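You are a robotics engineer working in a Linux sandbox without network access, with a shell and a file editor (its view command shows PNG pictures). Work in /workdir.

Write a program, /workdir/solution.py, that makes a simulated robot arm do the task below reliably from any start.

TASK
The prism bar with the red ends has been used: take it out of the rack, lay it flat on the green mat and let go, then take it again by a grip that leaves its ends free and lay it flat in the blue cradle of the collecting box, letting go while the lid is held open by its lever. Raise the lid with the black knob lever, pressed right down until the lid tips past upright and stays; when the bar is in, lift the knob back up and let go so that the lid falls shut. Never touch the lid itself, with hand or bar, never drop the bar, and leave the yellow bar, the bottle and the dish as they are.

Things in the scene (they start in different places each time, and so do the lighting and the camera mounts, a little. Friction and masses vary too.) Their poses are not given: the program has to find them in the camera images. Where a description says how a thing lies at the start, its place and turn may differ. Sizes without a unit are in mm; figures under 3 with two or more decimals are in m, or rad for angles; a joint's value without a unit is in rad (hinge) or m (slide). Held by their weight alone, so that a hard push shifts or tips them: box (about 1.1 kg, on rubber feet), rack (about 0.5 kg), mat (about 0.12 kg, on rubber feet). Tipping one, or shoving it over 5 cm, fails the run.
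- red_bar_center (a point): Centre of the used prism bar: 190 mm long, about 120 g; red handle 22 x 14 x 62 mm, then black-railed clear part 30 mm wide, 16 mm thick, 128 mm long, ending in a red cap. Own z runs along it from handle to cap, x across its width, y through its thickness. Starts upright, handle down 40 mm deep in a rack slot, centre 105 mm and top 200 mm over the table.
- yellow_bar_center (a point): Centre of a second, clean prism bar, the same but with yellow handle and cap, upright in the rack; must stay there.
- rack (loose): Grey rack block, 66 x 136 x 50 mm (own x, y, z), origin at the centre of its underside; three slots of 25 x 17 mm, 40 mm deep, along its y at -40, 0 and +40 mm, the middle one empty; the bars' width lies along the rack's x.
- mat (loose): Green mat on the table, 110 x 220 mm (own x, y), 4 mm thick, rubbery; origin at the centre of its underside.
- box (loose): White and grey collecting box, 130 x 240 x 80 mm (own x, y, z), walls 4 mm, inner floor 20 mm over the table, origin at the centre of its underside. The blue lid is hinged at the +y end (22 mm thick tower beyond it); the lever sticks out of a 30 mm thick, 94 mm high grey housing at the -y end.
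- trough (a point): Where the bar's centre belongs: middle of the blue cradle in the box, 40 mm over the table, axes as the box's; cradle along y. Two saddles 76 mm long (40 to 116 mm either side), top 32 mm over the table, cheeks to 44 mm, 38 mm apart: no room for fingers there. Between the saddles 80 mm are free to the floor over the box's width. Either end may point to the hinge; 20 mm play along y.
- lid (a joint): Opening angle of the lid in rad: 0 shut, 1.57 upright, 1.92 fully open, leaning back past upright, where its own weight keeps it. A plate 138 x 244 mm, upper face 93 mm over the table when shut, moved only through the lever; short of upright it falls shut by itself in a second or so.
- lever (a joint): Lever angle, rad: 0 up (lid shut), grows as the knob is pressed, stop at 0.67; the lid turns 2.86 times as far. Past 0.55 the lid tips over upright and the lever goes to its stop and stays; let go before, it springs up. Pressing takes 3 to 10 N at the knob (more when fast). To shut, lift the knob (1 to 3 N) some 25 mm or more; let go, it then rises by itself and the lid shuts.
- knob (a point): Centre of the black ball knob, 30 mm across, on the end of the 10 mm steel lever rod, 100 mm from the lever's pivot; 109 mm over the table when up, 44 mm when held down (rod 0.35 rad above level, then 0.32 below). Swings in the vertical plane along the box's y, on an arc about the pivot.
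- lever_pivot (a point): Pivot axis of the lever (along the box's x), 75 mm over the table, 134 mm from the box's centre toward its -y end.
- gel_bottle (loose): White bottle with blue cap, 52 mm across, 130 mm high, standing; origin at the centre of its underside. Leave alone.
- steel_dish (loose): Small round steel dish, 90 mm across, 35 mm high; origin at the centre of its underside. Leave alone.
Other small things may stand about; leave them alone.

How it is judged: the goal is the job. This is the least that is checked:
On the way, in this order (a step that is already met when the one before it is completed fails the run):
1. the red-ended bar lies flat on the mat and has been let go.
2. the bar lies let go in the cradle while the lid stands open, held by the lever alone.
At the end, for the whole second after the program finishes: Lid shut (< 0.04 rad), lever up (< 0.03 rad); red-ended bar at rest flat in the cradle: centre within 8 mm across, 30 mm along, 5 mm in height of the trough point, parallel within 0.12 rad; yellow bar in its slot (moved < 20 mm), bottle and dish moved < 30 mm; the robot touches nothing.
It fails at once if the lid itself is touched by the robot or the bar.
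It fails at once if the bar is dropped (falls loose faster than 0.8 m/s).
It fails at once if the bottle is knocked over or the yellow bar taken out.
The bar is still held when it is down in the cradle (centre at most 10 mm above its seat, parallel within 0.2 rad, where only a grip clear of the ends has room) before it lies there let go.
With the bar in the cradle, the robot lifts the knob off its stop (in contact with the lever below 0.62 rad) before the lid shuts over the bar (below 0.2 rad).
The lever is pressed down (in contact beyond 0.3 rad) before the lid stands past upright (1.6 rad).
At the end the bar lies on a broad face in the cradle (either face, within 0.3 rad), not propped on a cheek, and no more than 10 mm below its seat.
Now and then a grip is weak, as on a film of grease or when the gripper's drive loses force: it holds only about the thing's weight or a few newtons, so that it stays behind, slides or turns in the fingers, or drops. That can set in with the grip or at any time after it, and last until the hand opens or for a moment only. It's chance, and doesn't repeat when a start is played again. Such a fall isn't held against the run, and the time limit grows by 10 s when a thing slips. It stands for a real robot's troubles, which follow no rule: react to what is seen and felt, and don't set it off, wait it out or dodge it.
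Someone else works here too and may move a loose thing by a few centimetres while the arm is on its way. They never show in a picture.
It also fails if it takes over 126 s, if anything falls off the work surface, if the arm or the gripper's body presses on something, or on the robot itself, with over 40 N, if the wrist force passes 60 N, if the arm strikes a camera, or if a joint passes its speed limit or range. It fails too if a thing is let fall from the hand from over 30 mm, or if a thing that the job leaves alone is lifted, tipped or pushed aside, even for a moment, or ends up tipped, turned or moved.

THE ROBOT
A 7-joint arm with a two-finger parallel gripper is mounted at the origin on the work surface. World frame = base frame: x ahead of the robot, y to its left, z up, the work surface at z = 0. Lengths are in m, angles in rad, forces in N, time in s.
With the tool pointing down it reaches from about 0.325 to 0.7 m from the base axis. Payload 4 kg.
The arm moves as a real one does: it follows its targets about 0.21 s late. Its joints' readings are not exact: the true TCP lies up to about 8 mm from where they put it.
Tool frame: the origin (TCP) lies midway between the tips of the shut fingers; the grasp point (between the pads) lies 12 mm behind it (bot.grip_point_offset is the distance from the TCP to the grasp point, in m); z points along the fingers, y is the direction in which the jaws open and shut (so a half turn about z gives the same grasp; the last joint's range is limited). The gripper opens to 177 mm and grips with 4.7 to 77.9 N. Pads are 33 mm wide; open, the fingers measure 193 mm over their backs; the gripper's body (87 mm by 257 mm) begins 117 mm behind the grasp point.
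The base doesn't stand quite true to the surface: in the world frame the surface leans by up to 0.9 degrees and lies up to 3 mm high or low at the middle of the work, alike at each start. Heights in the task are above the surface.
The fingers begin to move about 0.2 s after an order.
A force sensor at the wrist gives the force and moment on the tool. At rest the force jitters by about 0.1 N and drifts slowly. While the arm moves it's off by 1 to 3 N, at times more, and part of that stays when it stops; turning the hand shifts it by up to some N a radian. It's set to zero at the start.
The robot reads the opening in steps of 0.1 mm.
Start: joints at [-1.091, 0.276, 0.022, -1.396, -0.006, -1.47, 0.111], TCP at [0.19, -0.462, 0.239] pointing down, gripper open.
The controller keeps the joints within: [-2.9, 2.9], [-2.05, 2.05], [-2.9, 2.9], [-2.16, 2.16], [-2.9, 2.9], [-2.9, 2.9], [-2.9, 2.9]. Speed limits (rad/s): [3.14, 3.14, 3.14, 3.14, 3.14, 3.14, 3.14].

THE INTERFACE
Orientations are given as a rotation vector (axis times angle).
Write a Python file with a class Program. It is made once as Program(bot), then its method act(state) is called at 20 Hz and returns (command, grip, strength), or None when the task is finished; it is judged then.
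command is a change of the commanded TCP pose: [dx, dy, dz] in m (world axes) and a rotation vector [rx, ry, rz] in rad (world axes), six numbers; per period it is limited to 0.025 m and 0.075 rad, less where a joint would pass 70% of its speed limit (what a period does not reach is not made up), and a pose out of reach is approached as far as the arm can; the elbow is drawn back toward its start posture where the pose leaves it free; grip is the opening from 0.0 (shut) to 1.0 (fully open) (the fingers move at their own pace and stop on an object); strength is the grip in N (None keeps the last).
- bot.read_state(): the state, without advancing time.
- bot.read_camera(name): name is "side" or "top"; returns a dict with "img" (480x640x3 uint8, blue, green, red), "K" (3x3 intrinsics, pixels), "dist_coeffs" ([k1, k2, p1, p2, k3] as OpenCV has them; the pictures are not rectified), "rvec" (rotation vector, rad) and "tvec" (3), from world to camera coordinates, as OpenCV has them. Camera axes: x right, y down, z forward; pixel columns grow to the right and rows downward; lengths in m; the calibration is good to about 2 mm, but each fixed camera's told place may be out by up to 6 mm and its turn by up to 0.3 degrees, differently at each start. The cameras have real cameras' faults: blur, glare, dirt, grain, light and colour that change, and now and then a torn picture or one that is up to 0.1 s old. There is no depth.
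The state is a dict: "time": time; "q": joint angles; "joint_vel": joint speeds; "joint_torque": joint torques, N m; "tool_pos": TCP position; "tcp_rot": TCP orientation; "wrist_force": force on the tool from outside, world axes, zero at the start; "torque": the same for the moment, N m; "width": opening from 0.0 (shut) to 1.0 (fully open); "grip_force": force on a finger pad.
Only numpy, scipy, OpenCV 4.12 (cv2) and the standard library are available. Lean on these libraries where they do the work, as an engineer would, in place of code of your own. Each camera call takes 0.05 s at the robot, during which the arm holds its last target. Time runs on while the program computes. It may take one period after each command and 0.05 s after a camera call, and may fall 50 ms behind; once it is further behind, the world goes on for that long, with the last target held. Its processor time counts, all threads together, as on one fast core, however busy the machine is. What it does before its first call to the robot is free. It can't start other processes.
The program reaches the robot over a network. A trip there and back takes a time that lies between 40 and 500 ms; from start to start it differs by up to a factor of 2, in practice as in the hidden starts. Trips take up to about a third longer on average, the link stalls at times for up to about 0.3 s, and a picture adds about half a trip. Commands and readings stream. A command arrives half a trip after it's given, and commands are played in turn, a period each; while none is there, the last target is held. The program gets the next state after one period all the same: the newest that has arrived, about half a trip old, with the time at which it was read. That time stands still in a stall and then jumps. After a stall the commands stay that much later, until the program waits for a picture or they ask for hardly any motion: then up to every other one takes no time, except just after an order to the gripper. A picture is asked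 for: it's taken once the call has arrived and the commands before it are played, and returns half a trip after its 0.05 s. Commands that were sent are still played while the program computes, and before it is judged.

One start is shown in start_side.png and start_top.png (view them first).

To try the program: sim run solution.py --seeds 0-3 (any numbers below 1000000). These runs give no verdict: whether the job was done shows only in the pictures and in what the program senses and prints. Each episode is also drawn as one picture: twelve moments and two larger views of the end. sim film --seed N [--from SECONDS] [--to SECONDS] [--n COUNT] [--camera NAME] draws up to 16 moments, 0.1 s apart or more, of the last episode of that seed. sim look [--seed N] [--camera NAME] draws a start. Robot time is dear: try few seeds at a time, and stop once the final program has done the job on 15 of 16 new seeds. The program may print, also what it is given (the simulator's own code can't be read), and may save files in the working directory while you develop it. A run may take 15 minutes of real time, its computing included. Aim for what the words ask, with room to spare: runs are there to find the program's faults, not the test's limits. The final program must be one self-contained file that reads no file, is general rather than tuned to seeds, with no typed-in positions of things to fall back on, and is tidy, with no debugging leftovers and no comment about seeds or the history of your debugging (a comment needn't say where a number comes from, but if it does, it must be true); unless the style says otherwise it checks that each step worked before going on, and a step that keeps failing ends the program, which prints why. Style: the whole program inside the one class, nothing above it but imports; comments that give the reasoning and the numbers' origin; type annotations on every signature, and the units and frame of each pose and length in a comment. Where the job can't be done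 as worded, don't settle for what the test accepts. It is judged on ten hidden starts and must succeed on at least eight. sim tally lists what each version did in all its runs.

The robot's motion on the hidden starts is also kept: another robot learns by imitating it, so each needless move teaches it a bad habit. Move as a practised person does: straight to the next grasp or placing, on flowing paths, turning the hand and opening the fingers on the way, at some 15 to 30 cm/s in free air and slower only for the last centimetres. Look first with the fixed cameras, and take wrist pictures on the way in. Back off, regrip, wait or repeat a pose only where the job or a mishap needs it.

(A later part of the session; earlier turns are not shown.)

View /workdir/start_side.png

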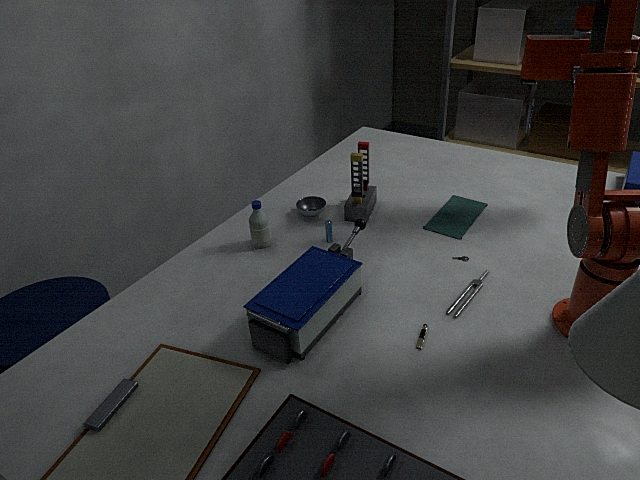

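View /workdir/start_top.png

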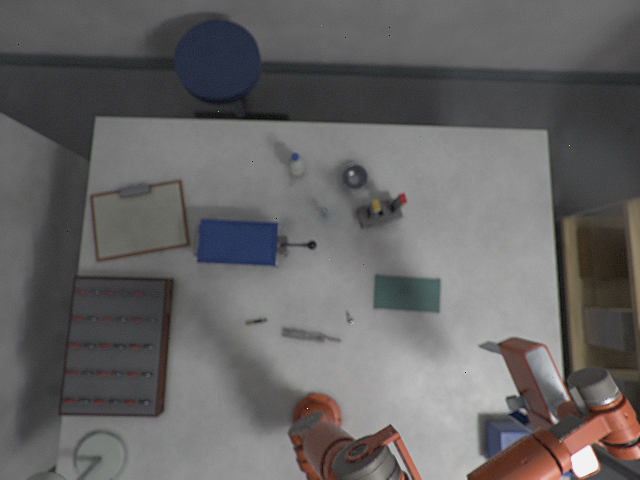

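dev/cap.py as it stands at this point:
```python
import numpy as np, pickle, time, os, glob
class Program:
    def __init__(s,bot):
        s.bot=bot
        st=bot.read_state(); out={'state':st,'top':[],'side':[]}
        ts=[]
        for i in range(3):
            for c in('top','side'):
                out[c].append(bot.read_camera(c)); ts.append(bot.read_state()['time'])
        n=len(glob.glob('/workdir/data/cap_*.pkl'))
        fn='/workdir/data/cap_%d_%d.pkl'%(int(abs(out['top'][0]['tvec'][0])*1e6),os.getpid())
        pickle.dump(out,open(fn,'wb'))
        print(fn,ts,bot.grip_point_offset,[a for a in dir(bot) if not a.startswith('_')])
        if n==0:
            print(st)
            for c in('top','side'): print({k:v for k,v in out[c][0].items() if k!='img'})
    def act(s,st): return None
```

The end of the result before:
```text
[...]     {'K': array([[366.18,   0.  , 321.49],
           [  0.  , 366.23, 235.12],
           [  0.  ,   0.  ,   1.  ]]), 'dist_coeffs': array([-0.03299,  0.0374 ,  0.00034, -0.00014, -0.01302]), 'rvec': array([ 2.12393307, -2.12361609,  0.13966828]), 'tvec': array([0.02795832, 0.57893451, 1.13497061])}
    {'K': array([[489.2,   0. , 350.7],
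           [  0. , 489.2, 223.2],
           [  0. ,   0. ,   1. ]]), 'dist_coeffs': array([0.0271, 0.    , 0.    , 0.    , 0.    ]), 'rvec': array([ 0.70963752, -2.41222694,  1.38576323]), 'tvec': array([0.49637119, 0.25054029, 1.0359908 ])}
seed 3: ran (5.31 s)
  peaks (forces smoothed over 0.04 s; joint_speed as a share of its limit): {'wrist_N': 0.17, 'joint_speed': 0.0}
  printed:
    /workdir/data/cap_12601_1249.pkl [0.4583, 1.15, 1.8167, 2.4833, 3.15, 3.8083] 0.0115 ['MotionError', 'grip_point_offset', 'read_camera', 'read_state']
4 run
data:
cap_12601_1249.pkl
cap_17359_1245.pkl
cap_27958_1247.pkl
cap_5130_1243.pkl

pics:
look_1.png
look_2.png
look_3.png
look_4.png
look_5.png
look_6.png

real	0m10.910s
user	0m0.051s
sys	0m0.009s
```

```bash
cd /workdir; sim run dev/cap.py --seeds 4-23 > dev/cap.log; grep -E "seed|pkl" dev/cap.log | cut -c1-100; 
python3 - <<'E'
import re,os
txt=open('/workdir/dev/cap.log').read()
m=dict(zip(re.findall(r'seed (\d+):',txt),re.findall(r'(/workdir/data/cap_\S+pkl)',txt)))
m.update({'0':'/workdir/data/cap_5130_1243.pkl','1':'/workdir/data/cap_17359_1245.pkl','2':'/workdir/data/cap_27958_1247.pkl','3':'/workdir/data/cap_12601_1249.pkl'})
for k,v in m.items(): os.rename(v,f'/workdir/data/s{k}.pkl')
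import pickle,cv2,numpy as np
T=[];S=[]
for k in range(24):
    d=pickle.load(open(f'/workdir/data/s{k}.pkl','rb'))
    for c,L,sl in(('top',T,np.s_[120:360,160:480]),('side',S,np.s_[120:380,220:540])):
        im=d[c][0]['img'][sl].copy(); cv2.putText(im,str(k),(3,15),0,.5,(0,0,255),1); L.append(im)
        R=cv2.Rodrigues(d[c][0]['rvec'])[0]
        if k<6: print(c,-R.T@d[c][0]['tvec'],d[c][0]['K'][0])
for L,n in((T,'t'),(S,'s')):
    cv2.imwrite(f'/workdir/m{n}.png',np.vstack([np.hstack(L[i*6:i*6+6]) for i in range(4)]))
E
```

View /workdir/mt.png

View /workdir/ms.png

```text
seed 4: ran (4.04 s)
    /workdir/data/cap_7767_2631.pkl [0.325, 0.7917, 1.2583, 1.7083, 2.175, 2.6167] 0.0115 ['MotionEr
seed 5: ran (4.88 s)
    /workdir/data/cap_4953_2632.pkl [0.3917, 0.9833, 1.5917, 2.2083, 2.825, 3.3833] 0.0115 ['MotionE
seed 6: ran (5.21 s)
    /workdir/data/cap_19881_2635.pkl [0.4583, 0.95, 1.7583, 2.3917, 3.0333, 3.7083] 0.0115 ['MotionE
seed 7: ran (4.56 s)
    /workdir/data/cap_2800_2634.pkl [0.3583, 0.9083, 1.4333, 2.0333, 2.5333, 3.1] 0.0115 ['MotionErr
seed 8: ran (5.48 s)
    /workdir/data/cap_9747_3896.pkl [0.4833, 1.1833, 1.8167, 2.6167, 3.2833, 3.9833] 0.0115 ['Motion
seed 9: ran (3.58 s)
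    /workdir/data/cap_5800_3901.pkl [0.2667, 0.6417, 1.0583, 1.4417, 1.8083, 2.1583] 0.0115 ['Motion
seed 10: ran (4.28 s)
    /workdir/data/cap_47799_3924.pkl [0.35, 0.8167, 1.3833, 1.85, 2.375, 2.8417] 0.0115 ['MotionErro
seed 11: ran (4.19 s)
    /workdir/data/cap_22089_3954.pkl [0.3167, 0.8, 1.25, 1.7583, 2.2167, 2.7417] 0.0115 ['MotionErro
seed 12: ran (3.97 s)
    /workdir/data/cap_9017_5330.pkl [0.3083, 0.7417, 1.2167, 1.6583, 2.1, 2.5333] 0.0115 ['MotionErr
seed 13: ran (4.51 s)
    /workdir/data/cap_25570_5409.pkl [0.3333, 0.8917, 1.475, 2.0, 2.525, 3.05] 0.0115 ['MotionError'
seed 14: ran (4.29 s)
    /workdir/data/cap_19777_5412.pkl [0.375, 0.8417, 1.3583, 1.8583, 2.3583, 2.8417] 0.0115 ['Motion
seed 15: ran (5.06 s)
    /workdir/data/cap_16919_5415.pkl [0.4667, 1.0917, 1.7083, 2.2917, 2.9583, 3.5583] 0.0115 ['Motio
seed 16: ran (4.51 s)
    /workdir/data/cap_20304_6783.pkl [0.3667, 0.9333, 1.4583, 2.0, 2.5167, 3.0333] 0.0115 ['MotionEr
seed 17: ran (4.14 s)
    /workdir/data/cap_12045_6968.pkl [0.3417, 0.7917, 1.2917, 1.725, 2.2333, 2.7083] 0.0115 ['Motion
seed 18: ran (3.68 s)
    /workdir/data/cap_10522_6971.pkl [0.2917, 0.6667, 1.0583, 1.4333, 1.85, 2.2583] 0.0115 ['MotionE
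seed 19: ran (5.24 s)
    /workdir/data/cap_4950_6974.pkl [0.4833, 1.1417, 1.7917, 2.4417, 3.1417, 3.725] 0.0115 ['MotionE
seed 20: ran (4.08 s)
    /workdir/data/cap_17963_8230.pkl [0.3333, 0.8, 1.2583, 1.7, 2.1417, 2.6417] 0.0115 ['MotionError
seed 21: ran (4.01 s)
    /workdir/data/cap_21028_8330.pkl [0.3167, 0.7583, 1.2, 1.6167, 2.125, 2.5667] 0.0115 ['MotionErr
seed 22: ran (5.14 s)
    /workdir/data/cap_7037_8405.pkl [0.4667, 1.1, 1.6917, 2.3917, 3.0417, 3.6583] 0.0115 ['MotionErr
seed 23: ran (4.22 s)
    /workdir/data/cap_17218_8488.pkl [0.3417, 0.8333, 1.3083, 1.8, 2.2917, 2.775] 0.0115 ['MotionErr
top [3.92142937e-01 9.74985248e-04 1.23029927e+00] [366.18   0.   321.49]
side [0.01181065 0.90877936 0.73167035] [489.2   0.  350.7]
top [0.3916259  0.02163142 1.21216077] [366.18   0.   321.49]
side [0.02831689 0.90620974 0.72760792] [489.2   0.  350.7]
top [ 0.3894363 -0.0070259  1.2134229] [366.18   0.   321.49]
side [0.01326114 0.91712849 0.73561621] [489.2   0.  350.7]
top [ 0.41811671 -0.01050549  1.24653267] [366.18   0.   321.49]
side [0.02927643 0.91927918 0.72457392] [489.2   0.  350.7]
top [ 0.40815308 -0.00751835  1.23609046] [366.18   0.   321.49]
side [0.00486756 0.91768965 0.72554076] [489.2   0.  350.7]
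top [3.95250878e-01 7.18024213e-04 1.24367841e+00] [366.18   0.   321.49]
side [0.01813872 0.90578426 0.74582652] [489.2   0.  350.7]
```

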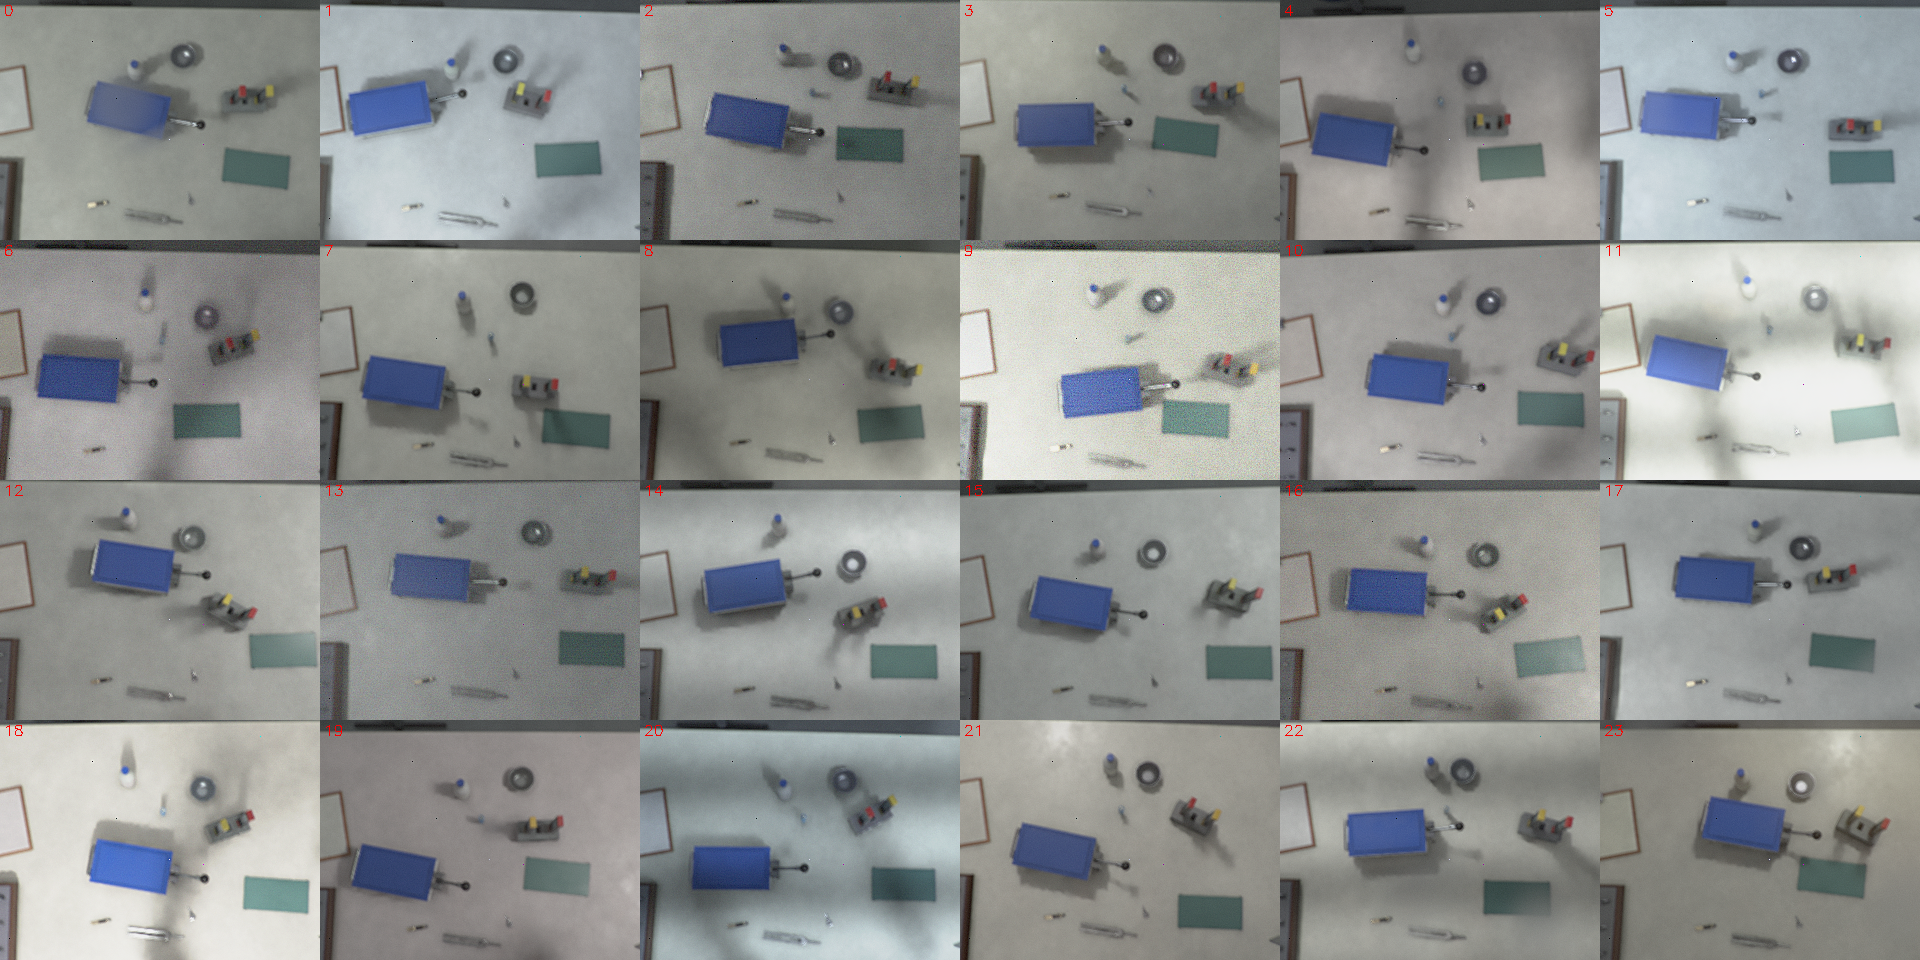

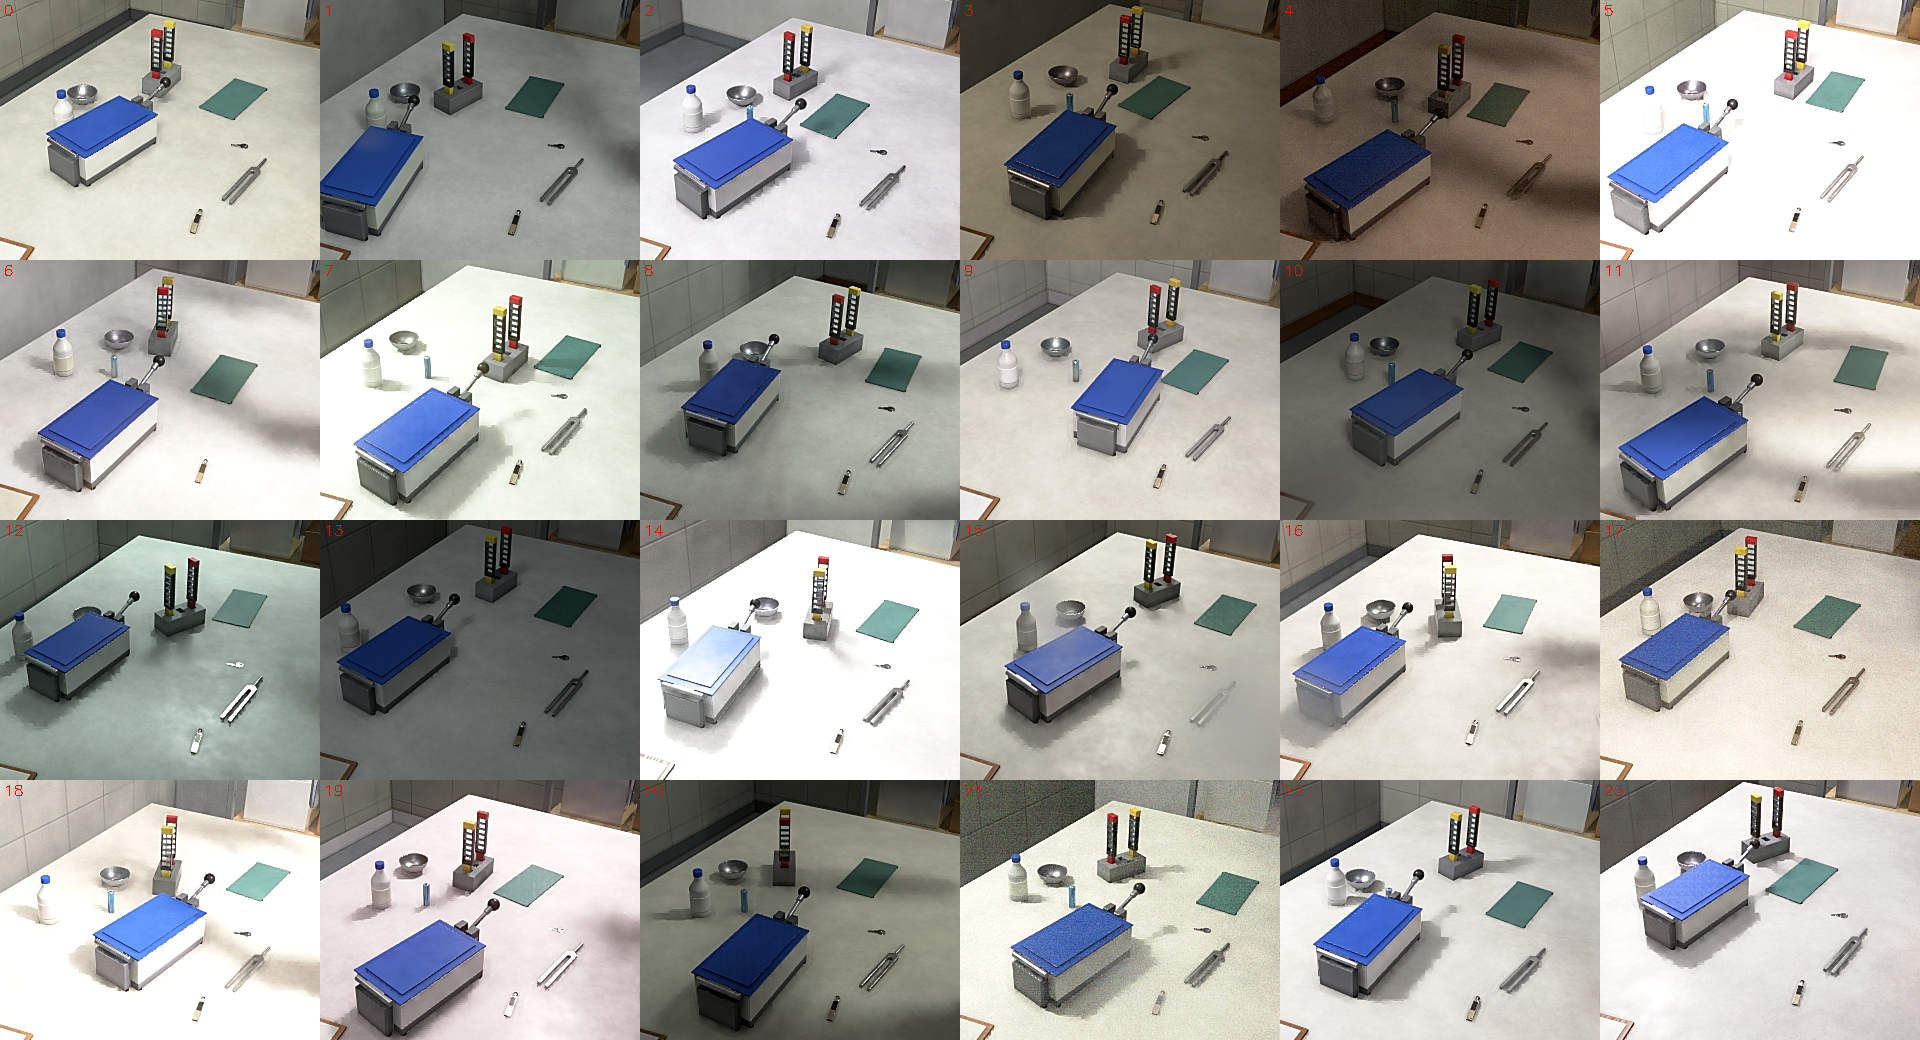

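```bash
cd /workdir; python3 - <<'E'
import pickle,numpy as np
np.set_printoptions(precision=4,suppress=True,linewidth=200)
for k in range(10):
    s=pickle.load(open(f'data/s{k}.pkl','rb'))['state']; print(s['q'],s['tool_pos'])
E
cat > dev/explore.py <<'E'
import numpy as np, pickle
from scipy.spatial.transform import Rotation as Rot
def ori(yaw,tilt):
    # jaws along x(yaw), hand leaning to +y for tilt>0
    return Rot.from_euler('z',yaw)*Rot.from_euler('x',-tilt)*Rot.from_matrix(np.array([[0,-1,0],[-1,0,0],[0,0,-1.]]).T)
class Program:
    def __init__(s,bot):
        s.bot=bot; s.st=bot.read_state(); s.p=s.st['tool_pos'].copy(); s.R=Rot.from_rotvec(s.st['tcp_rot']); s.g=1.; s.log=[]; s.pics=[]; s.gen=s.main()
    def act(s,st):
        s.st=st; s.log.append((st,s.p.copy(),s.R.as_rotvec(),s.g))
        r=next(s.gen,None)
        if r is None: pickle.dump((s.log,s.pics),open('/workdir/data/explore.pkl','wb'))
        return r
    def move(s,p,R,T):
        p0,R0=s.p.copy(),s.R; d=(R*R0.inv()).as_rotvec(); n=int(T*20)
        for i in range(1,n+1):
            u=i/n; u=u*u*(3-2*u)
            pn=p0+(np.array(p)-p0)*u; Rn=Rot.from_rotvec(d*u)*R0
            c=np.r_[pn-s.p,(Rn*s.R.inv()).as_rotvec()]; s.p,s.R=pn,Rn
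            yield c,s.g,20
    def wait(s,T):
        for i in range(int(T*20)): yield np.zeros(6),s.g,20
    def snap(s):
        yield from s.wait(.9)
        s.pics.append((s.st,s.bot.read_camera('top'),s.bot.read_camera('side')))
        print(s.st['time'],np.round(s.st['q'],2),np.round(s.st['tool_pos']-s.p,4),np.round(s.st['wrist_force'],2),np.round(s.st['torque'],3))
    def main(s):
        s.g=.4
        yield from s.move([.6,-.2,.28],ori(0,-.78),2.5); yield from s.snap()
        yield from s.move([.6,-.2,.28],ori(0,.78),2.5); yield from s.snap()
        s.g=.17
        yield from s.move([.55,.2,.2],ori(0,0),2.5); yield from s.snap()
        s.g=0
        yield from s.move([.3,.45,.3],ori(.6,0),2.5); yield from s.snap()
        s.g=.4
        yield from s.move([.3,.5,.33],ori(2.1-1.57,-.9),2); yield from s.snap()
        yield from s.move([.3,.5,.33],ori(2.1-1.57+1.3,0),2.5); yield from s.snap()
E
sim run dev/explore.py --seeds 0; ls pics
```

```text
[-1.0892  0.2798  0.0261 -1.3963 -0.006  -1.4678  0.1116] [ 0.1933 -0.4621  0.2363]
[-1.0892  0.2798  0.0261 -1.3963 -0.006  -1.4678  0.1116] [ 0.1933 -0.4621  0.2363]
[-1.0892  0.2798  0.0261 -1.3963 -0.006  -1.4678  0.1116] [ 0.1933 -0.4621  0.2363]
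[-1.0892  0.2798  0.0261 -1.3963 -0.006  -1.4678  0.1116] [ 0.1933 -0.4621  0.2363]
[-1.0892  0.2798  0.0261 -1.3963 -0.006  -1.4678  0.1116] [ 0.1933 -0.4621  0.2363]
[-1.0892  0.2798  0.0261 -1.3963 -0.006  -1.4678  0.1116] [ 0.1933 -0.4621  0.2363]
[-1.0892  0.2798  0.0261 -1.3963 -0.006  -1.4678  0.1116] [ 0.1933 -0.4621  0.2363]
[-1.0892  0.2798  0.0261 -1.3963 -0.006  -1.4678  0.1116] [ 0.1933 -0.4621  0.2363]
[-1.0892  0.2798  0.0261 -1.3963 -0.006  -1.4678  0.1116] [ 0.1933 -0.4621  0.2363]
[-1.0892  0.2798  0.0261 -1.3963 -0.006  -1.4678  0.1116] [ 0.1933 -0.4621  0.2363]
seed 0: ran (27.89 s)
  peaks (forces smoothed over 0.04 s; joint_speed as a share of its limit): {'wrist_N': 1.32, 'joint_speed': 0.25}
  printed:
    3.225 [-0.7   1.02  0.74 -0.14  0.2  -2.3   1.51] [-0.0028 -0.0004 -0.0006] [ 1.78 -1.72  3.38] [-0.741 -0.067 -0.07 ]
    7.75 [ 0.17  0.53  0.02 -1.3  -0.78 -1.52  1.9 ] [-0.0035 -0.0009  0.0021] [ 1.59 -1.93 -3.03] [0.845 0.    0.038]
    12.2083 [ 0.37  0.46  0.12 -1.22 -0.06 -1.46  2.06] [-0.0031 -0.0001  0.0025] [ 1.59 -0.84 -0.1 ] [-0.026 -0.037 -0.011]
    16.7333 [ 0.93  0.34  0.24 -1.14 -0.08 -1.68  2.13] [-0.0013 -0.0012  0.0022] [-1.26  0.55 -0.09] [0.003 0.064 0.006]
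    20.7083 [ 0.43  0.3   0.16 -1.4   0.86 -1.45  1.52] [-0.0026 -0.0003  0.0023] [ 0.07 -0.73  3.03] [-0.707 -0.408 -0.006]
    25.1917 [ 0.95  0.45  0.33 -0.89 -0.15 -1.82  0.96] [-0.0028 -0.0006  0.0021] [-5.92 -3.24 -0.42] [-0.1    0.214  0.053]
seed 0 drawn, picture: /workdir/pics/film_25_0.png
1 run
film_25_0.png
look_1.png
look_2.png
look_3.png
look_4.png
look_5.png
look_6.png
```

View /workdir/pics/film_25_0.png

```bash
cd /workdir; python3 - <<'E'
import pickle,numpy as np,cv2
log,pics=pickle.load(open('data/explore.pkl','rb'))
def draw(c,st):
    im=c['img'].copy()
    p=cv2.projectPoints(st['tool_pos'][None],c['rvec'],c['tvec'],c['K'],c['dist_coeffs'])[0].ravel()
    cv2.circle(im,tuple(np.round(p).astype(int)),2,(0,255,0),-1); return im
cv2.imwrite('m.png',np.vstack([np.hstack([draw(p[c],p[0]) for p in pics[i:i+3]]) for i in (0,3) for c in (1,2)]))
E
```

View /workdir/m.png

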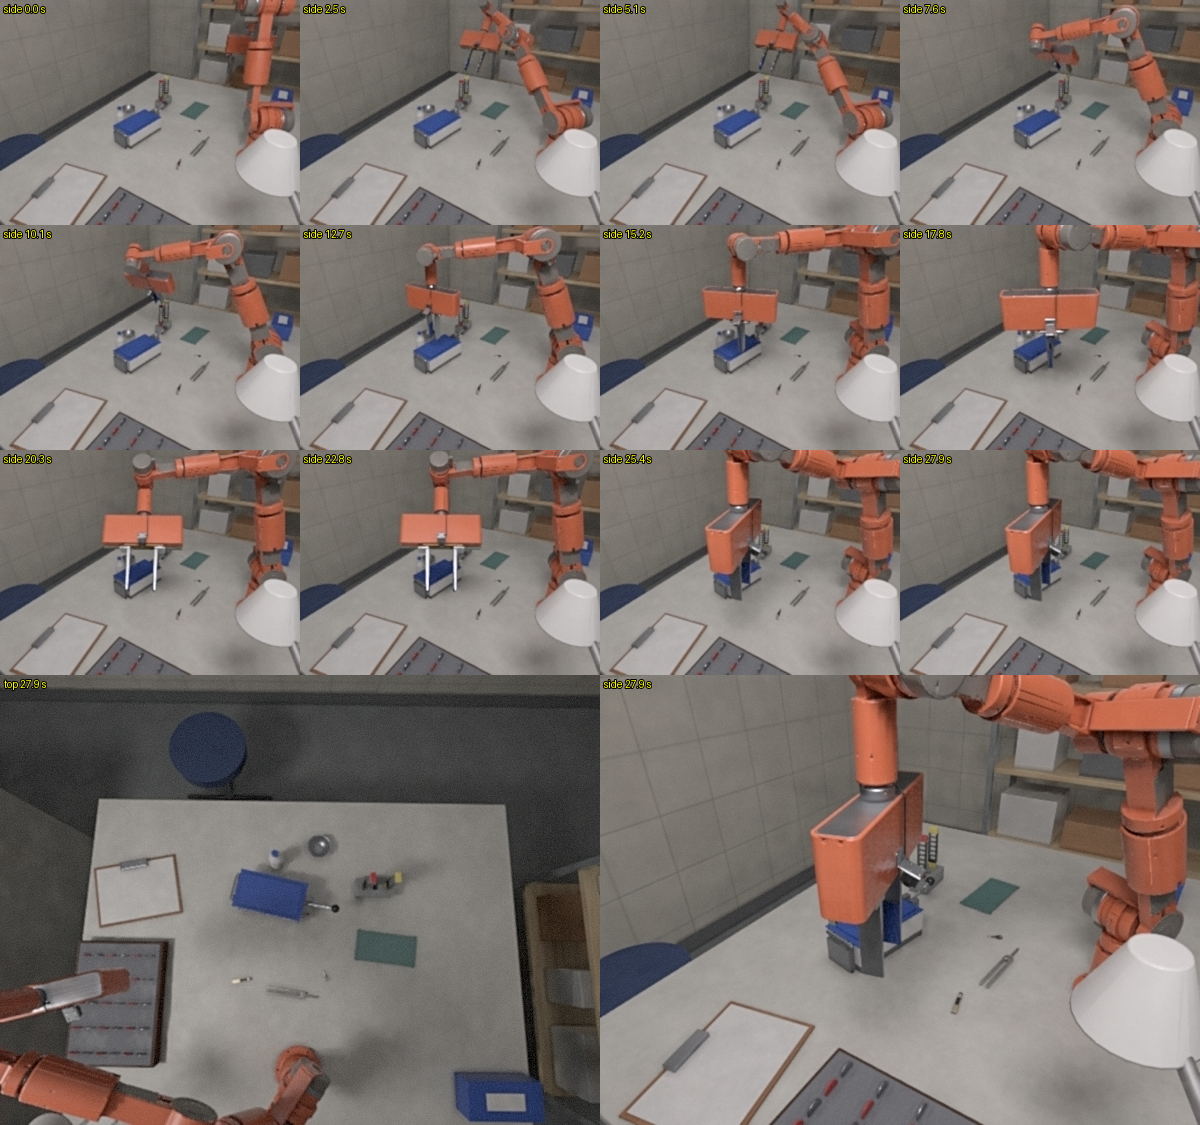

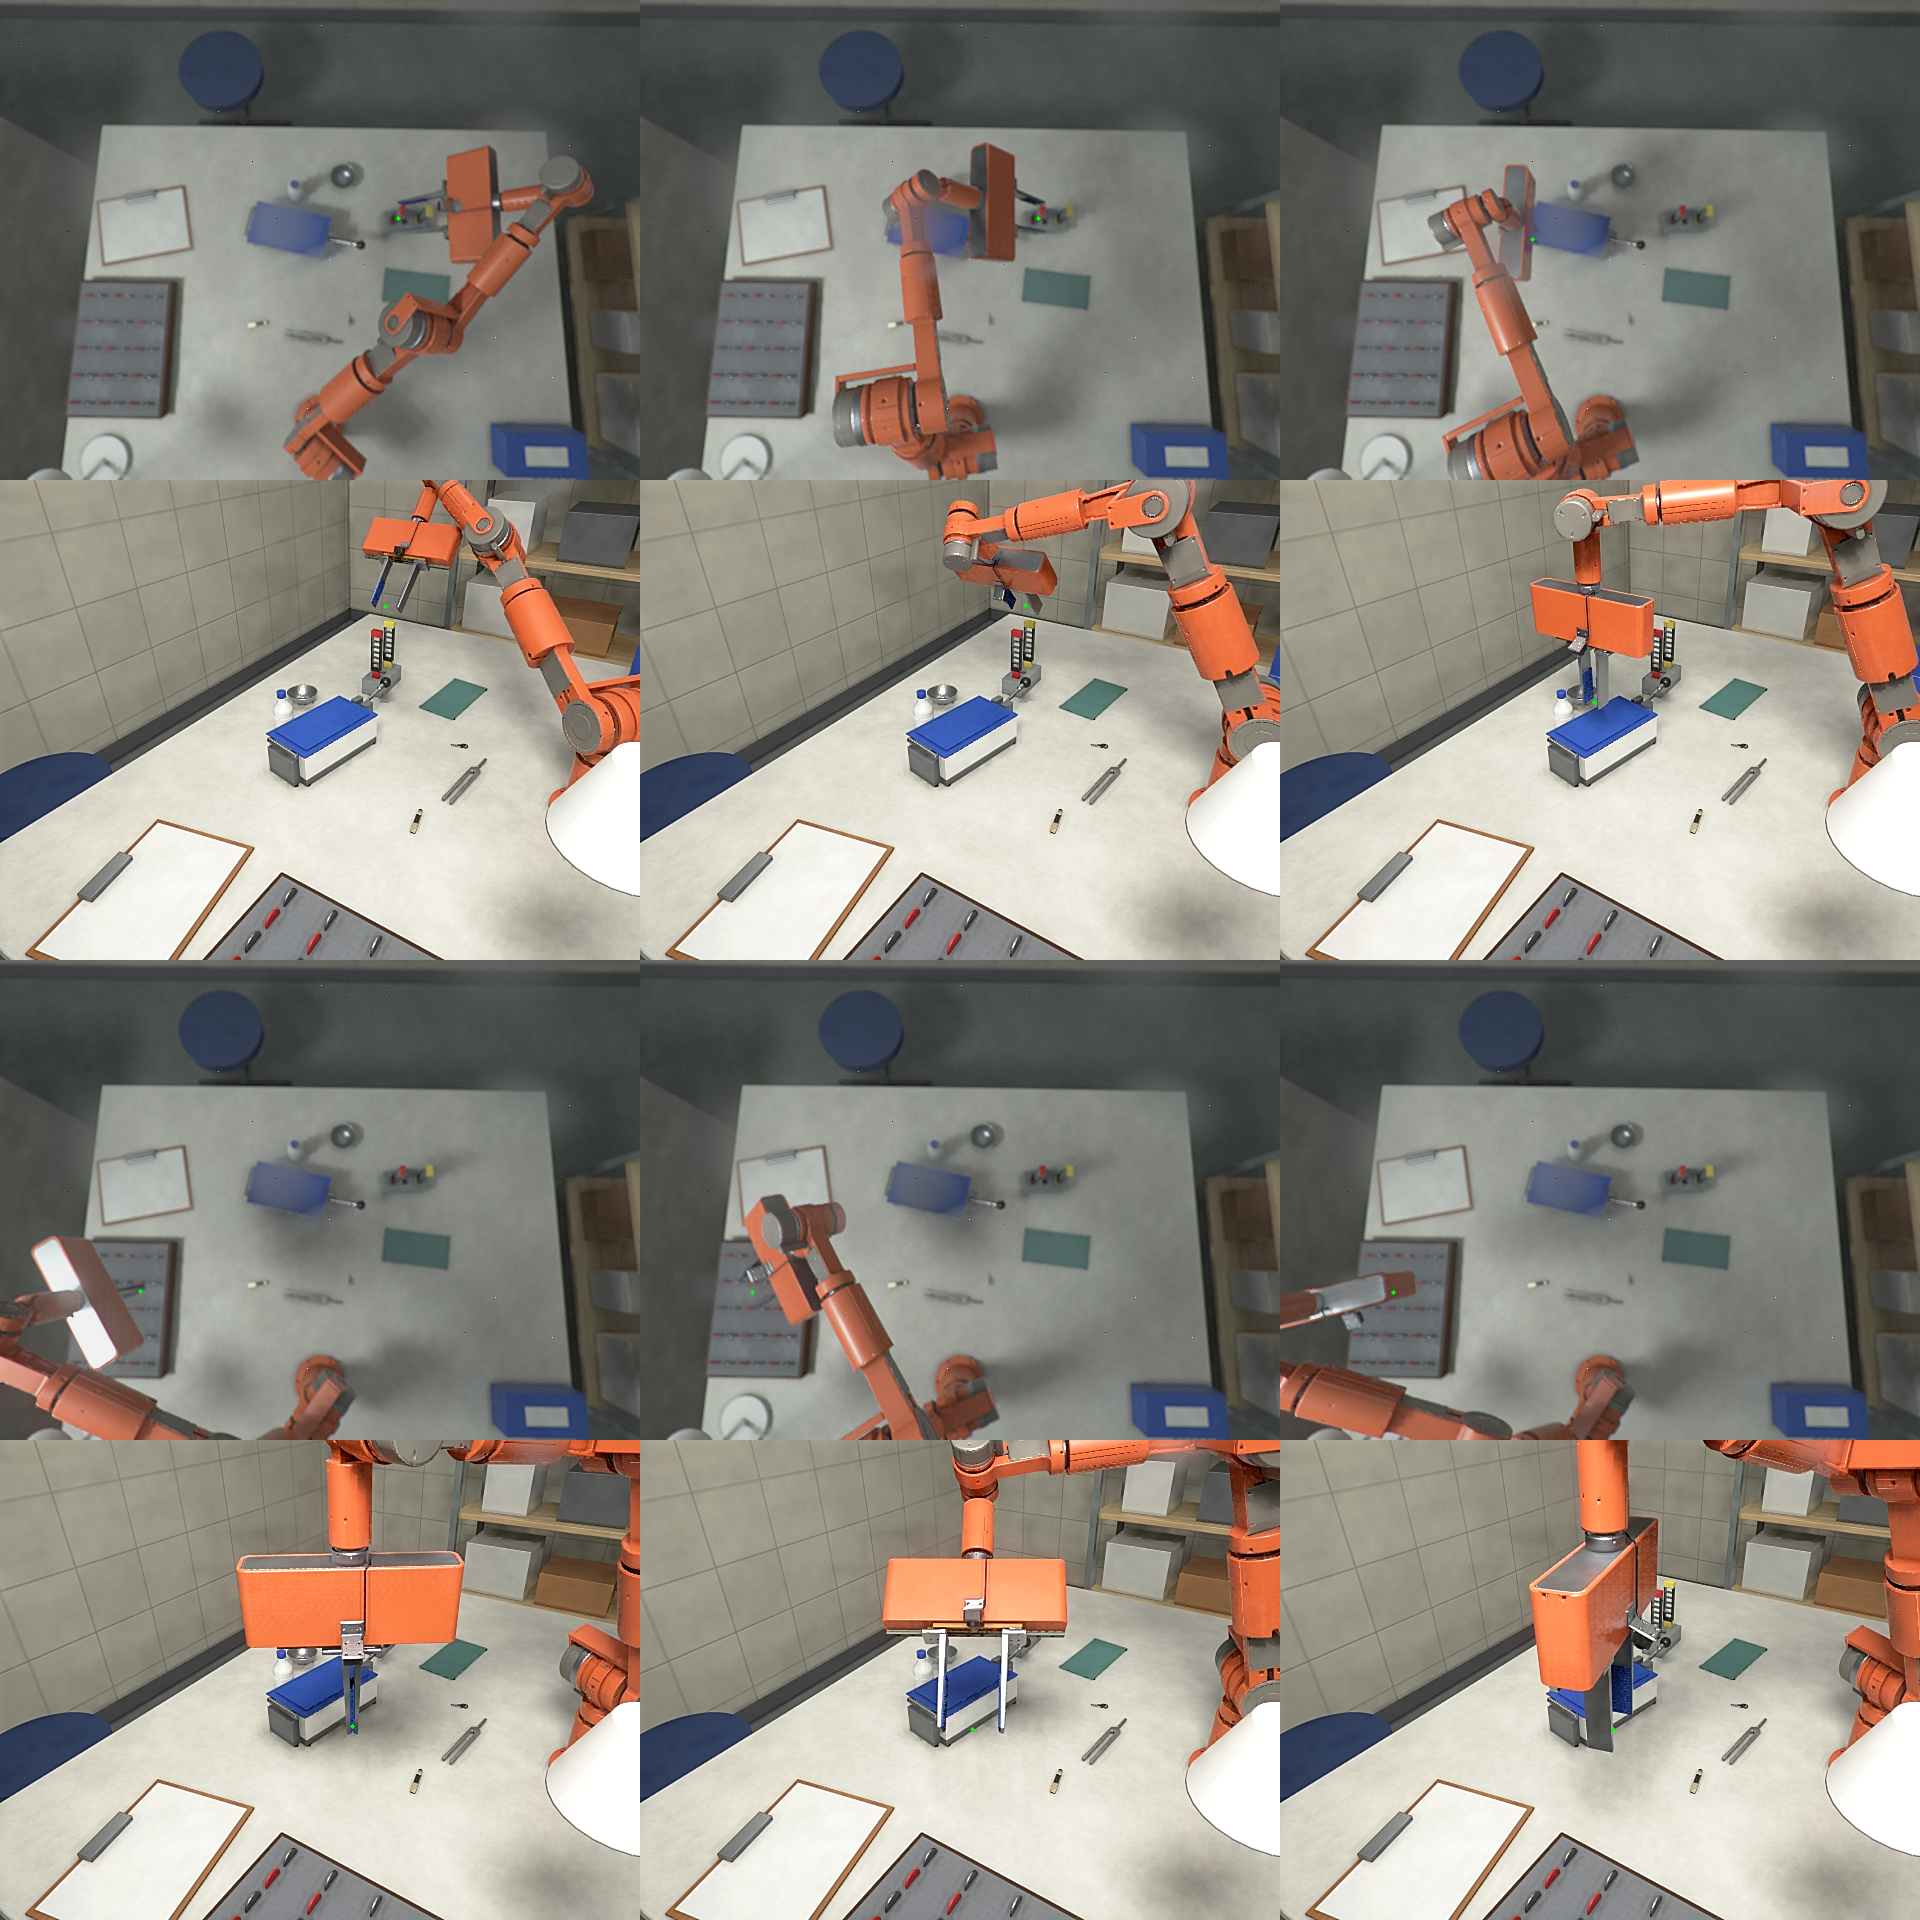

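```bash
cd /workdir; python3 -c "import matplotlib; print(matplotlib.__version__)"; python3 - <<'E'
import pickle,numpy as np,cv2
from scipy.spatial.transform import Rotation as Rot
from scipy.optimize import least_squares
np.set_printoptions(precision=4,suppress=True,linewidth=200)
log,pics=pickle.load(open('data/explore.pkl','rb'))
Q=np.array([l[0]['q'] for l in log]);P=np.array([l[0]['tool_pos'] for l in log]);R=Rot.from_rotvec([l[0]['tcp_rot'] for l in log])
import itertools
best=[]
for sg in itertools.product([1,-1],repeat=6):
    sg=(1,)+sg
    M=Rot.identity(len(Q))
    for i,a in enumerate('zyzyzyz'): M=M*Rot.from_euler(a,Q[:,i]*sg[i])
    D=M.inv()*R; m=D.mean(); best.append(((D*m.inv()).magnitude().max(),sg,m.as_rotvec()))
best.sort(key=lambda x:x[0]); print(best[:2])
sg=best[0][1]
M=Rot.identity(len(Q));A=[np.tile(np.eye(3),(len(Q),1,1))]
for i,a in enumerate('zyzyzyz'): M=M*Rot.from_euler(a,Q[:,i]*sg[i]);A.append(M.as_matrix())
A=np.concatenate(A,2).reshape(-1,24)
x=np.linalg.lstsq(A,P.ravel(),rcond=1e-6)[0];print(x.reshape(8,3),np.abs(A@x-P.ravel()).max())
for l in log[:100:2]:
    s=l[0];print(round(s['time'],3),s['tool_pos'],l[1],round(s['width'],3),s['wrist_force'],s['torque'])
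ims=[cv2.resize(p[2]['img'][130:330,230:470],None,fx=3,fy=3,interpolation=cv2.INTER_CUBIC) for p in pics[3:]]
cv2.imwrite('m.png',np.hstack(ims))
E
```

View /workdir/m.png

```text
[(np.float64(1.4258329760042471e-15), (1, 1, 1, -1, 1, -1, 1), array([-0.    , -0.    ,  3.1416])), (np.float64(0.6973879827326277), (1, -1, -1, 1, -1, -1, -1), array([3.0476, 0.5494, 0.1561]))]
[[ 0.      0.      0.117 ]
 [ 0.      0.0328  0.1169]
 [-0.      0.0328  0.2243]
 [-0.     -0.0329  0.2243]
 [ 0.     -0.0329  0.1877]
 [-0.     -0.0263  0.1876]
 [-0.     -0.0263  0.1944]
 [ 0.     -0.      0.1944]] 1.8596235662471372e-15
0.0 [ 0.1933 -0.4621  0.2363] [ 0.1933 -0.4621  0.2363] 1.0 [0. 0. 0.] [-0.0014 -0.0009 -0.002 ]
0.0 [ 0.1933 -0.4621  0.2363] [ 0.1952 -0.4609  0.2365] 1.0 [0. 0. 0.] [-0.0014 -0.0009 -0.002 ]
0.025 [ 0.1933 -0.4621  0.2363] [ 0.2007 -0.4573  0.2371] 1.0 [-0.0901 -0.1391  0.0545] [-0.0094  0.0177  0.0029]
0.142 [ 0.1933 -0.4622  0.2363] [ 0.2095 -0.4517  0.238 ] 1.0 [-0.0305 -0.0273  0.0419] [-0.0059  0.0159 -0.0006]
0.233 [ 0.1932 -0.4622  0.2363] [ 0.2212 -0.4441  0.2393] 1.0 [-0.2694 -0.1017 -0.0923] [-0.0044  0.0176 -0.0018]
0.325 [ 0.1933 -0.4623  0.2365] [ 0.2356 -0.4348  0.2408] 1.0 [-0.3278 -0.185   0.0506] [-0.0128  0.0197  0.0001]
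0.433 [ 0.1934 -0.4617  0.2377] [ 0.2523 -0.4241  0.2426] 0.969 [-0.4553 -0.3636 -0.2248] [-0.0153  0.0301 -0.0012]
0.533 [ 0.1945 -0.46    0.2395] [ 0.2711 -0.412   0.2447] 0.869 [-1.3331 -0.2027 -0.5908] [-0.0615  0.115  -0.0042]
0.65 [ 0.2036 -0.454   0.2405] [ 0.2916 -0.3988  0.2469] 0.739 [-0.4363  0.9144  0.2282] [-0.0211 -0.0057  0.0012]
0.742 [ 0.2144 -0.4474  0.2414] [ 0.3135 -0.3847  0.2492] 0.636 [-1.7113 -0.5105 -0.0601] [-0.0567  0.0266 -0.0001]
0.808 [ 0.2228 -0.4421  0.2423] [ 0.3365 -0.3698  0.2517] 0.56 [-1.5451 -0.5952 -0.0136] [-0.1052  0.0452  0.0003]
0.942 [ 0.2432 -0.4294  0.2443] [ 0.3602 -0.3545  0.2542] 0.423 [-0.735  -1.0355 -0.2958] [-0.1265  0.0152 -0.0029]
1.05 [ 0.2627 -0.4171  0.2464] [ 0.3845 -0.3389  0.2568] 0.402 [-0.1254  0.0482  0.6505] [-0.1656  0.004   0.0027]
1.133 [ 0.2791 -0.4067  0.248 ] [ 0.4089 -0.3232  0.2595] 0.4 [0.3802 0.5327 0.2942] [-0.1891 -0.0048  0.0008]
1.242 [ 0.3021 -0.3922  0.2504] [ 0.4331 -0.3076  0.2621] 0.4 [-0.7113  0.5691  0.7574] [-0.237  -0.0215  0.003 ]
1.317 [ 0.3189 -0.3815  0.2522] [ 0.4568 -0.2923  0.2646] 0.4 [-1.0669 -0.107   0.3424] [-0.2687 -0.0286 -0.0021]
1.417 [ 0.3422 -0.3667  0.2546] [ 0.4798 -0.2774  0.2671] 0.4 [-0.2246 -0.236   0.0872] [-0.3215 -0.0324 -0.0038]
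1.517 [ 0.3661 -0.3514  0.2571] [ 0.5017 -0.2633  0.2694] 0.4 [0.9886 0.683  1.2324] [-0.3668 -0.0488 -0.0074]
1.65 [ 0.3985 -0.3306  0.2605] [ 0.5222 -0.2501  0.2716] 0.4 [1.0424 0.4242 2.4182] [-0.4281 -0.065  -0.0225]
1.75 [ 0.4228 -0.315   0.263 ] [ 0.541  -0.238   0.2737] 0.4 [0.9451 0.2635 1.5483] [-0.4777 -0.0886 -0.0394]
1.842 [ 0.443  -0.3018  0.2648] [ 0.5577 -0.2273  0.2755] 0.4 [ 0.7141 -0.9744  1.5585] [-0.5507 -0.0252  0.0025]
1.95 [ 0.4674 -0.2855  0.2675] [ 0.5721 -0.218   0.277 ] 0.4 [ 2.4193 -0.56    1.4706] [-0.5397 -0.0799 -0.0342]
2.05 [ 0.489  -0.2715  0.2697] [ 0.5838 -0.2104  0.2783] 0.4 [ 2.53   -0.7011  2.4986] [-0.6046 -0.0789 -0.0435]
2.117 [ 0.5031 -0.2624  0.2712] [ 0.5926 -0.2048  0.2792] 0.4 [ 0.567  -1.1925  3.1863] [-0.6176 -0.0683 -0.0411]
2.225 [ 0.5245 -0.2483  0.2735] [ 0.5981 -0.2012  0.2798] 0.4 [ 0.8141 -1.3134  2.8595] [-0.6516 -0.082  -0.0531]
2.333 [ 0.5436 -0.2362  0.2753] [ 0.6  -0.2   0.28] 0.4 [1.9356 0.1837 2.5627] [-0.6792 -0.0908 -0.0676]
2.442 [ 0.5598 -0.2266  0.2767] [ 0.6  -0.2   0.28] 0.4 [ 1.656  -0.4972  1.7823] [-0.7116 -0.0736 -0.0566]
2.508 [ 0.5689 -0.2206  0.2777] [ 0.6  -0.2   0.28] 0.4 [ 0.9374 -2.119   2.0164] [-0.7368 -0.0718 -0.0614]
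2.625 [ 0.5824 -0.2107  0.2798] [ 0.6  -0.2   0.28] 0.4 [ 1.9245 -1.5456  2.5521] [-0.7453 -0.0646 -0.0786]
2.742 [ 0.5918 -0.2032  0.2815] [ 0.6  -0.2   0.28] 0.4 [ 1.9393 -0.8144  2.2327] [-0.7624 -0.0538 -0.0651]
2.8 [ 0.5946 -0.2009  0.2815] [ 0.6  -0.2   0.28] 0.4 [ 2.3841 -1.202   2.2673] [-0.7494 -0.0819 -0.0937]
2.95 [ 0.5975 -0.1988  0.2817] [ 0.6  -0.2   0.28] 0.4 [ 2.0576 -1.4086  3.3831] [-0.7547 -0.0707 -0.0712]
3.017 [ 0.5977 -0.1983  0.2812] [ 0.6  -0.2   0.28] 0.4 [ 1.5813 -1.7922  3.7383] [-0.7187 -0.0641 -0.0682]
3.15 [ 0.5977 -0.1991  0.2792] [ 0.6  -0.2   0.28] 0.4 [ 1.9005 -1.6124  2.3181] [-0.7904 -0.0529 -0.0712]
3.225 [ 0.5972 -0.2004  0.2794] [ 0.6  -0.2   0.28] 0.4 [ 1.7758 -1.7221  3.3844] [-0.7407 -0.0671 -0.0698]
4.45 [ 0.5971 -0.2002  0.2822] [ 0.6  -0.2   0.28] 0.4 [ 1.6136 -1.336   2.6279] [-0.7763 -0.0454 -0.0568]
4.542 [ 0.5971 -0.2003  0.2822] [ 0.6  -0.2   0.28] 0.4 [ 1.5448 -1.41    2.7273] [-0.7791 -0.048  -0.0503]
4.65 [ 0.5971 -0.2003  0.2822] [ 0.6  -0.2   0.28] 0.4 [ 1.645  -1.3167  2.6972] [-0.7804 -0.0405 -0.0598]
4.75 [ 0.5971 -0.2002  0.2822] [ 0.6  -0.2   0.28] 0.4 [ 1.6106 -1.6906  2.8158] [-0.7854 -0.0543 -0.0608]
4.817 [ 0.5971 -0.2003  0.2821] [ 0.6  -0.2   0.28] 0.4 [ 1.5531 -1.6063  2.5155] [-0.7946 -0.0445 -0.057 ]
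4.95 [ 0.5973 -0.2002  0.2823] [ 0.6  -0.2   0.28] 0.4 [ 1.7309 -1.3157  2.4407] [-0.7793 -0.0461 -0.0645]
5.05 [ 0.5969 -0.2016  0.2824] [ 0.6  -0.2   0.28] 0.4 [ 1.5584 -1.7943  2.5883] [-0.7689 -0.0447 -0.0511]
5.133 [ 0.5969 -0.2018  0.2825] [ 0.6  -0.2   0.28] 0.4 [ 1.1808 -1.5336  2.0531] [-0.7349 -0.0571 -0.0669]
5.233 [ 0.5966 -0.2027  0.2826] [ 0.6  -0.2   0.28] 0.4 [ 1.6919 -2.1961  2.4361] [-0.7469 -0.035  -0.0394]
5.317 [ 0.5967 -0.2027  0.2827] [ 0.6  -0.2   0.28] 0.4 [ 1.9289 -1.464   1.3139] [-0.7019 -0.0477 -0.0496]
5.45 [ 0.5968 -0.2024  0.2827] [ 0.6  -0.2   0.28] 0.4 [ 1.3305 -1.4213  2.3159] [-0.6271 -0.0432 -0.0363]
5.55 [ 0.5969 -0.2023  0.2825] [ 0.6  -0.2   0.28] 0.4 [ 1.5779 -0.7276  2.6898] [-0.554  -0.0439 -0.0356]
5.65 [ 0.597  -0.2018  0.2825] [ 0.6  -0.2   0.28] 0.4 [ 1.1823 -0.944   2.1733] [-0.4799 -0.0502 -0.0337]
5.75 [ 0.597  -0.2018  0.2823] [ 0.6  -0.2   0.28] 0.4 [ 1.7599 -1.2849  1.7357] [-0.4078 -0.0446 -0.0234]
5.85 [ 0.597  -0.2016  0.282 ] [ 0.6  -0.2   0.28] 0.4 [ 1.7913 -1.1701  0.8546] [-0.3345 -0.043  -0.0135]
Traceback (most recent call last):
  File "<string>", line 1, in <module>
    import matplotlib; print(matplotlib.__version__)
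    ^^^^^^^^^^^^^^^^^
ModuleNotFoundError: No module named 'matplotlib'
```

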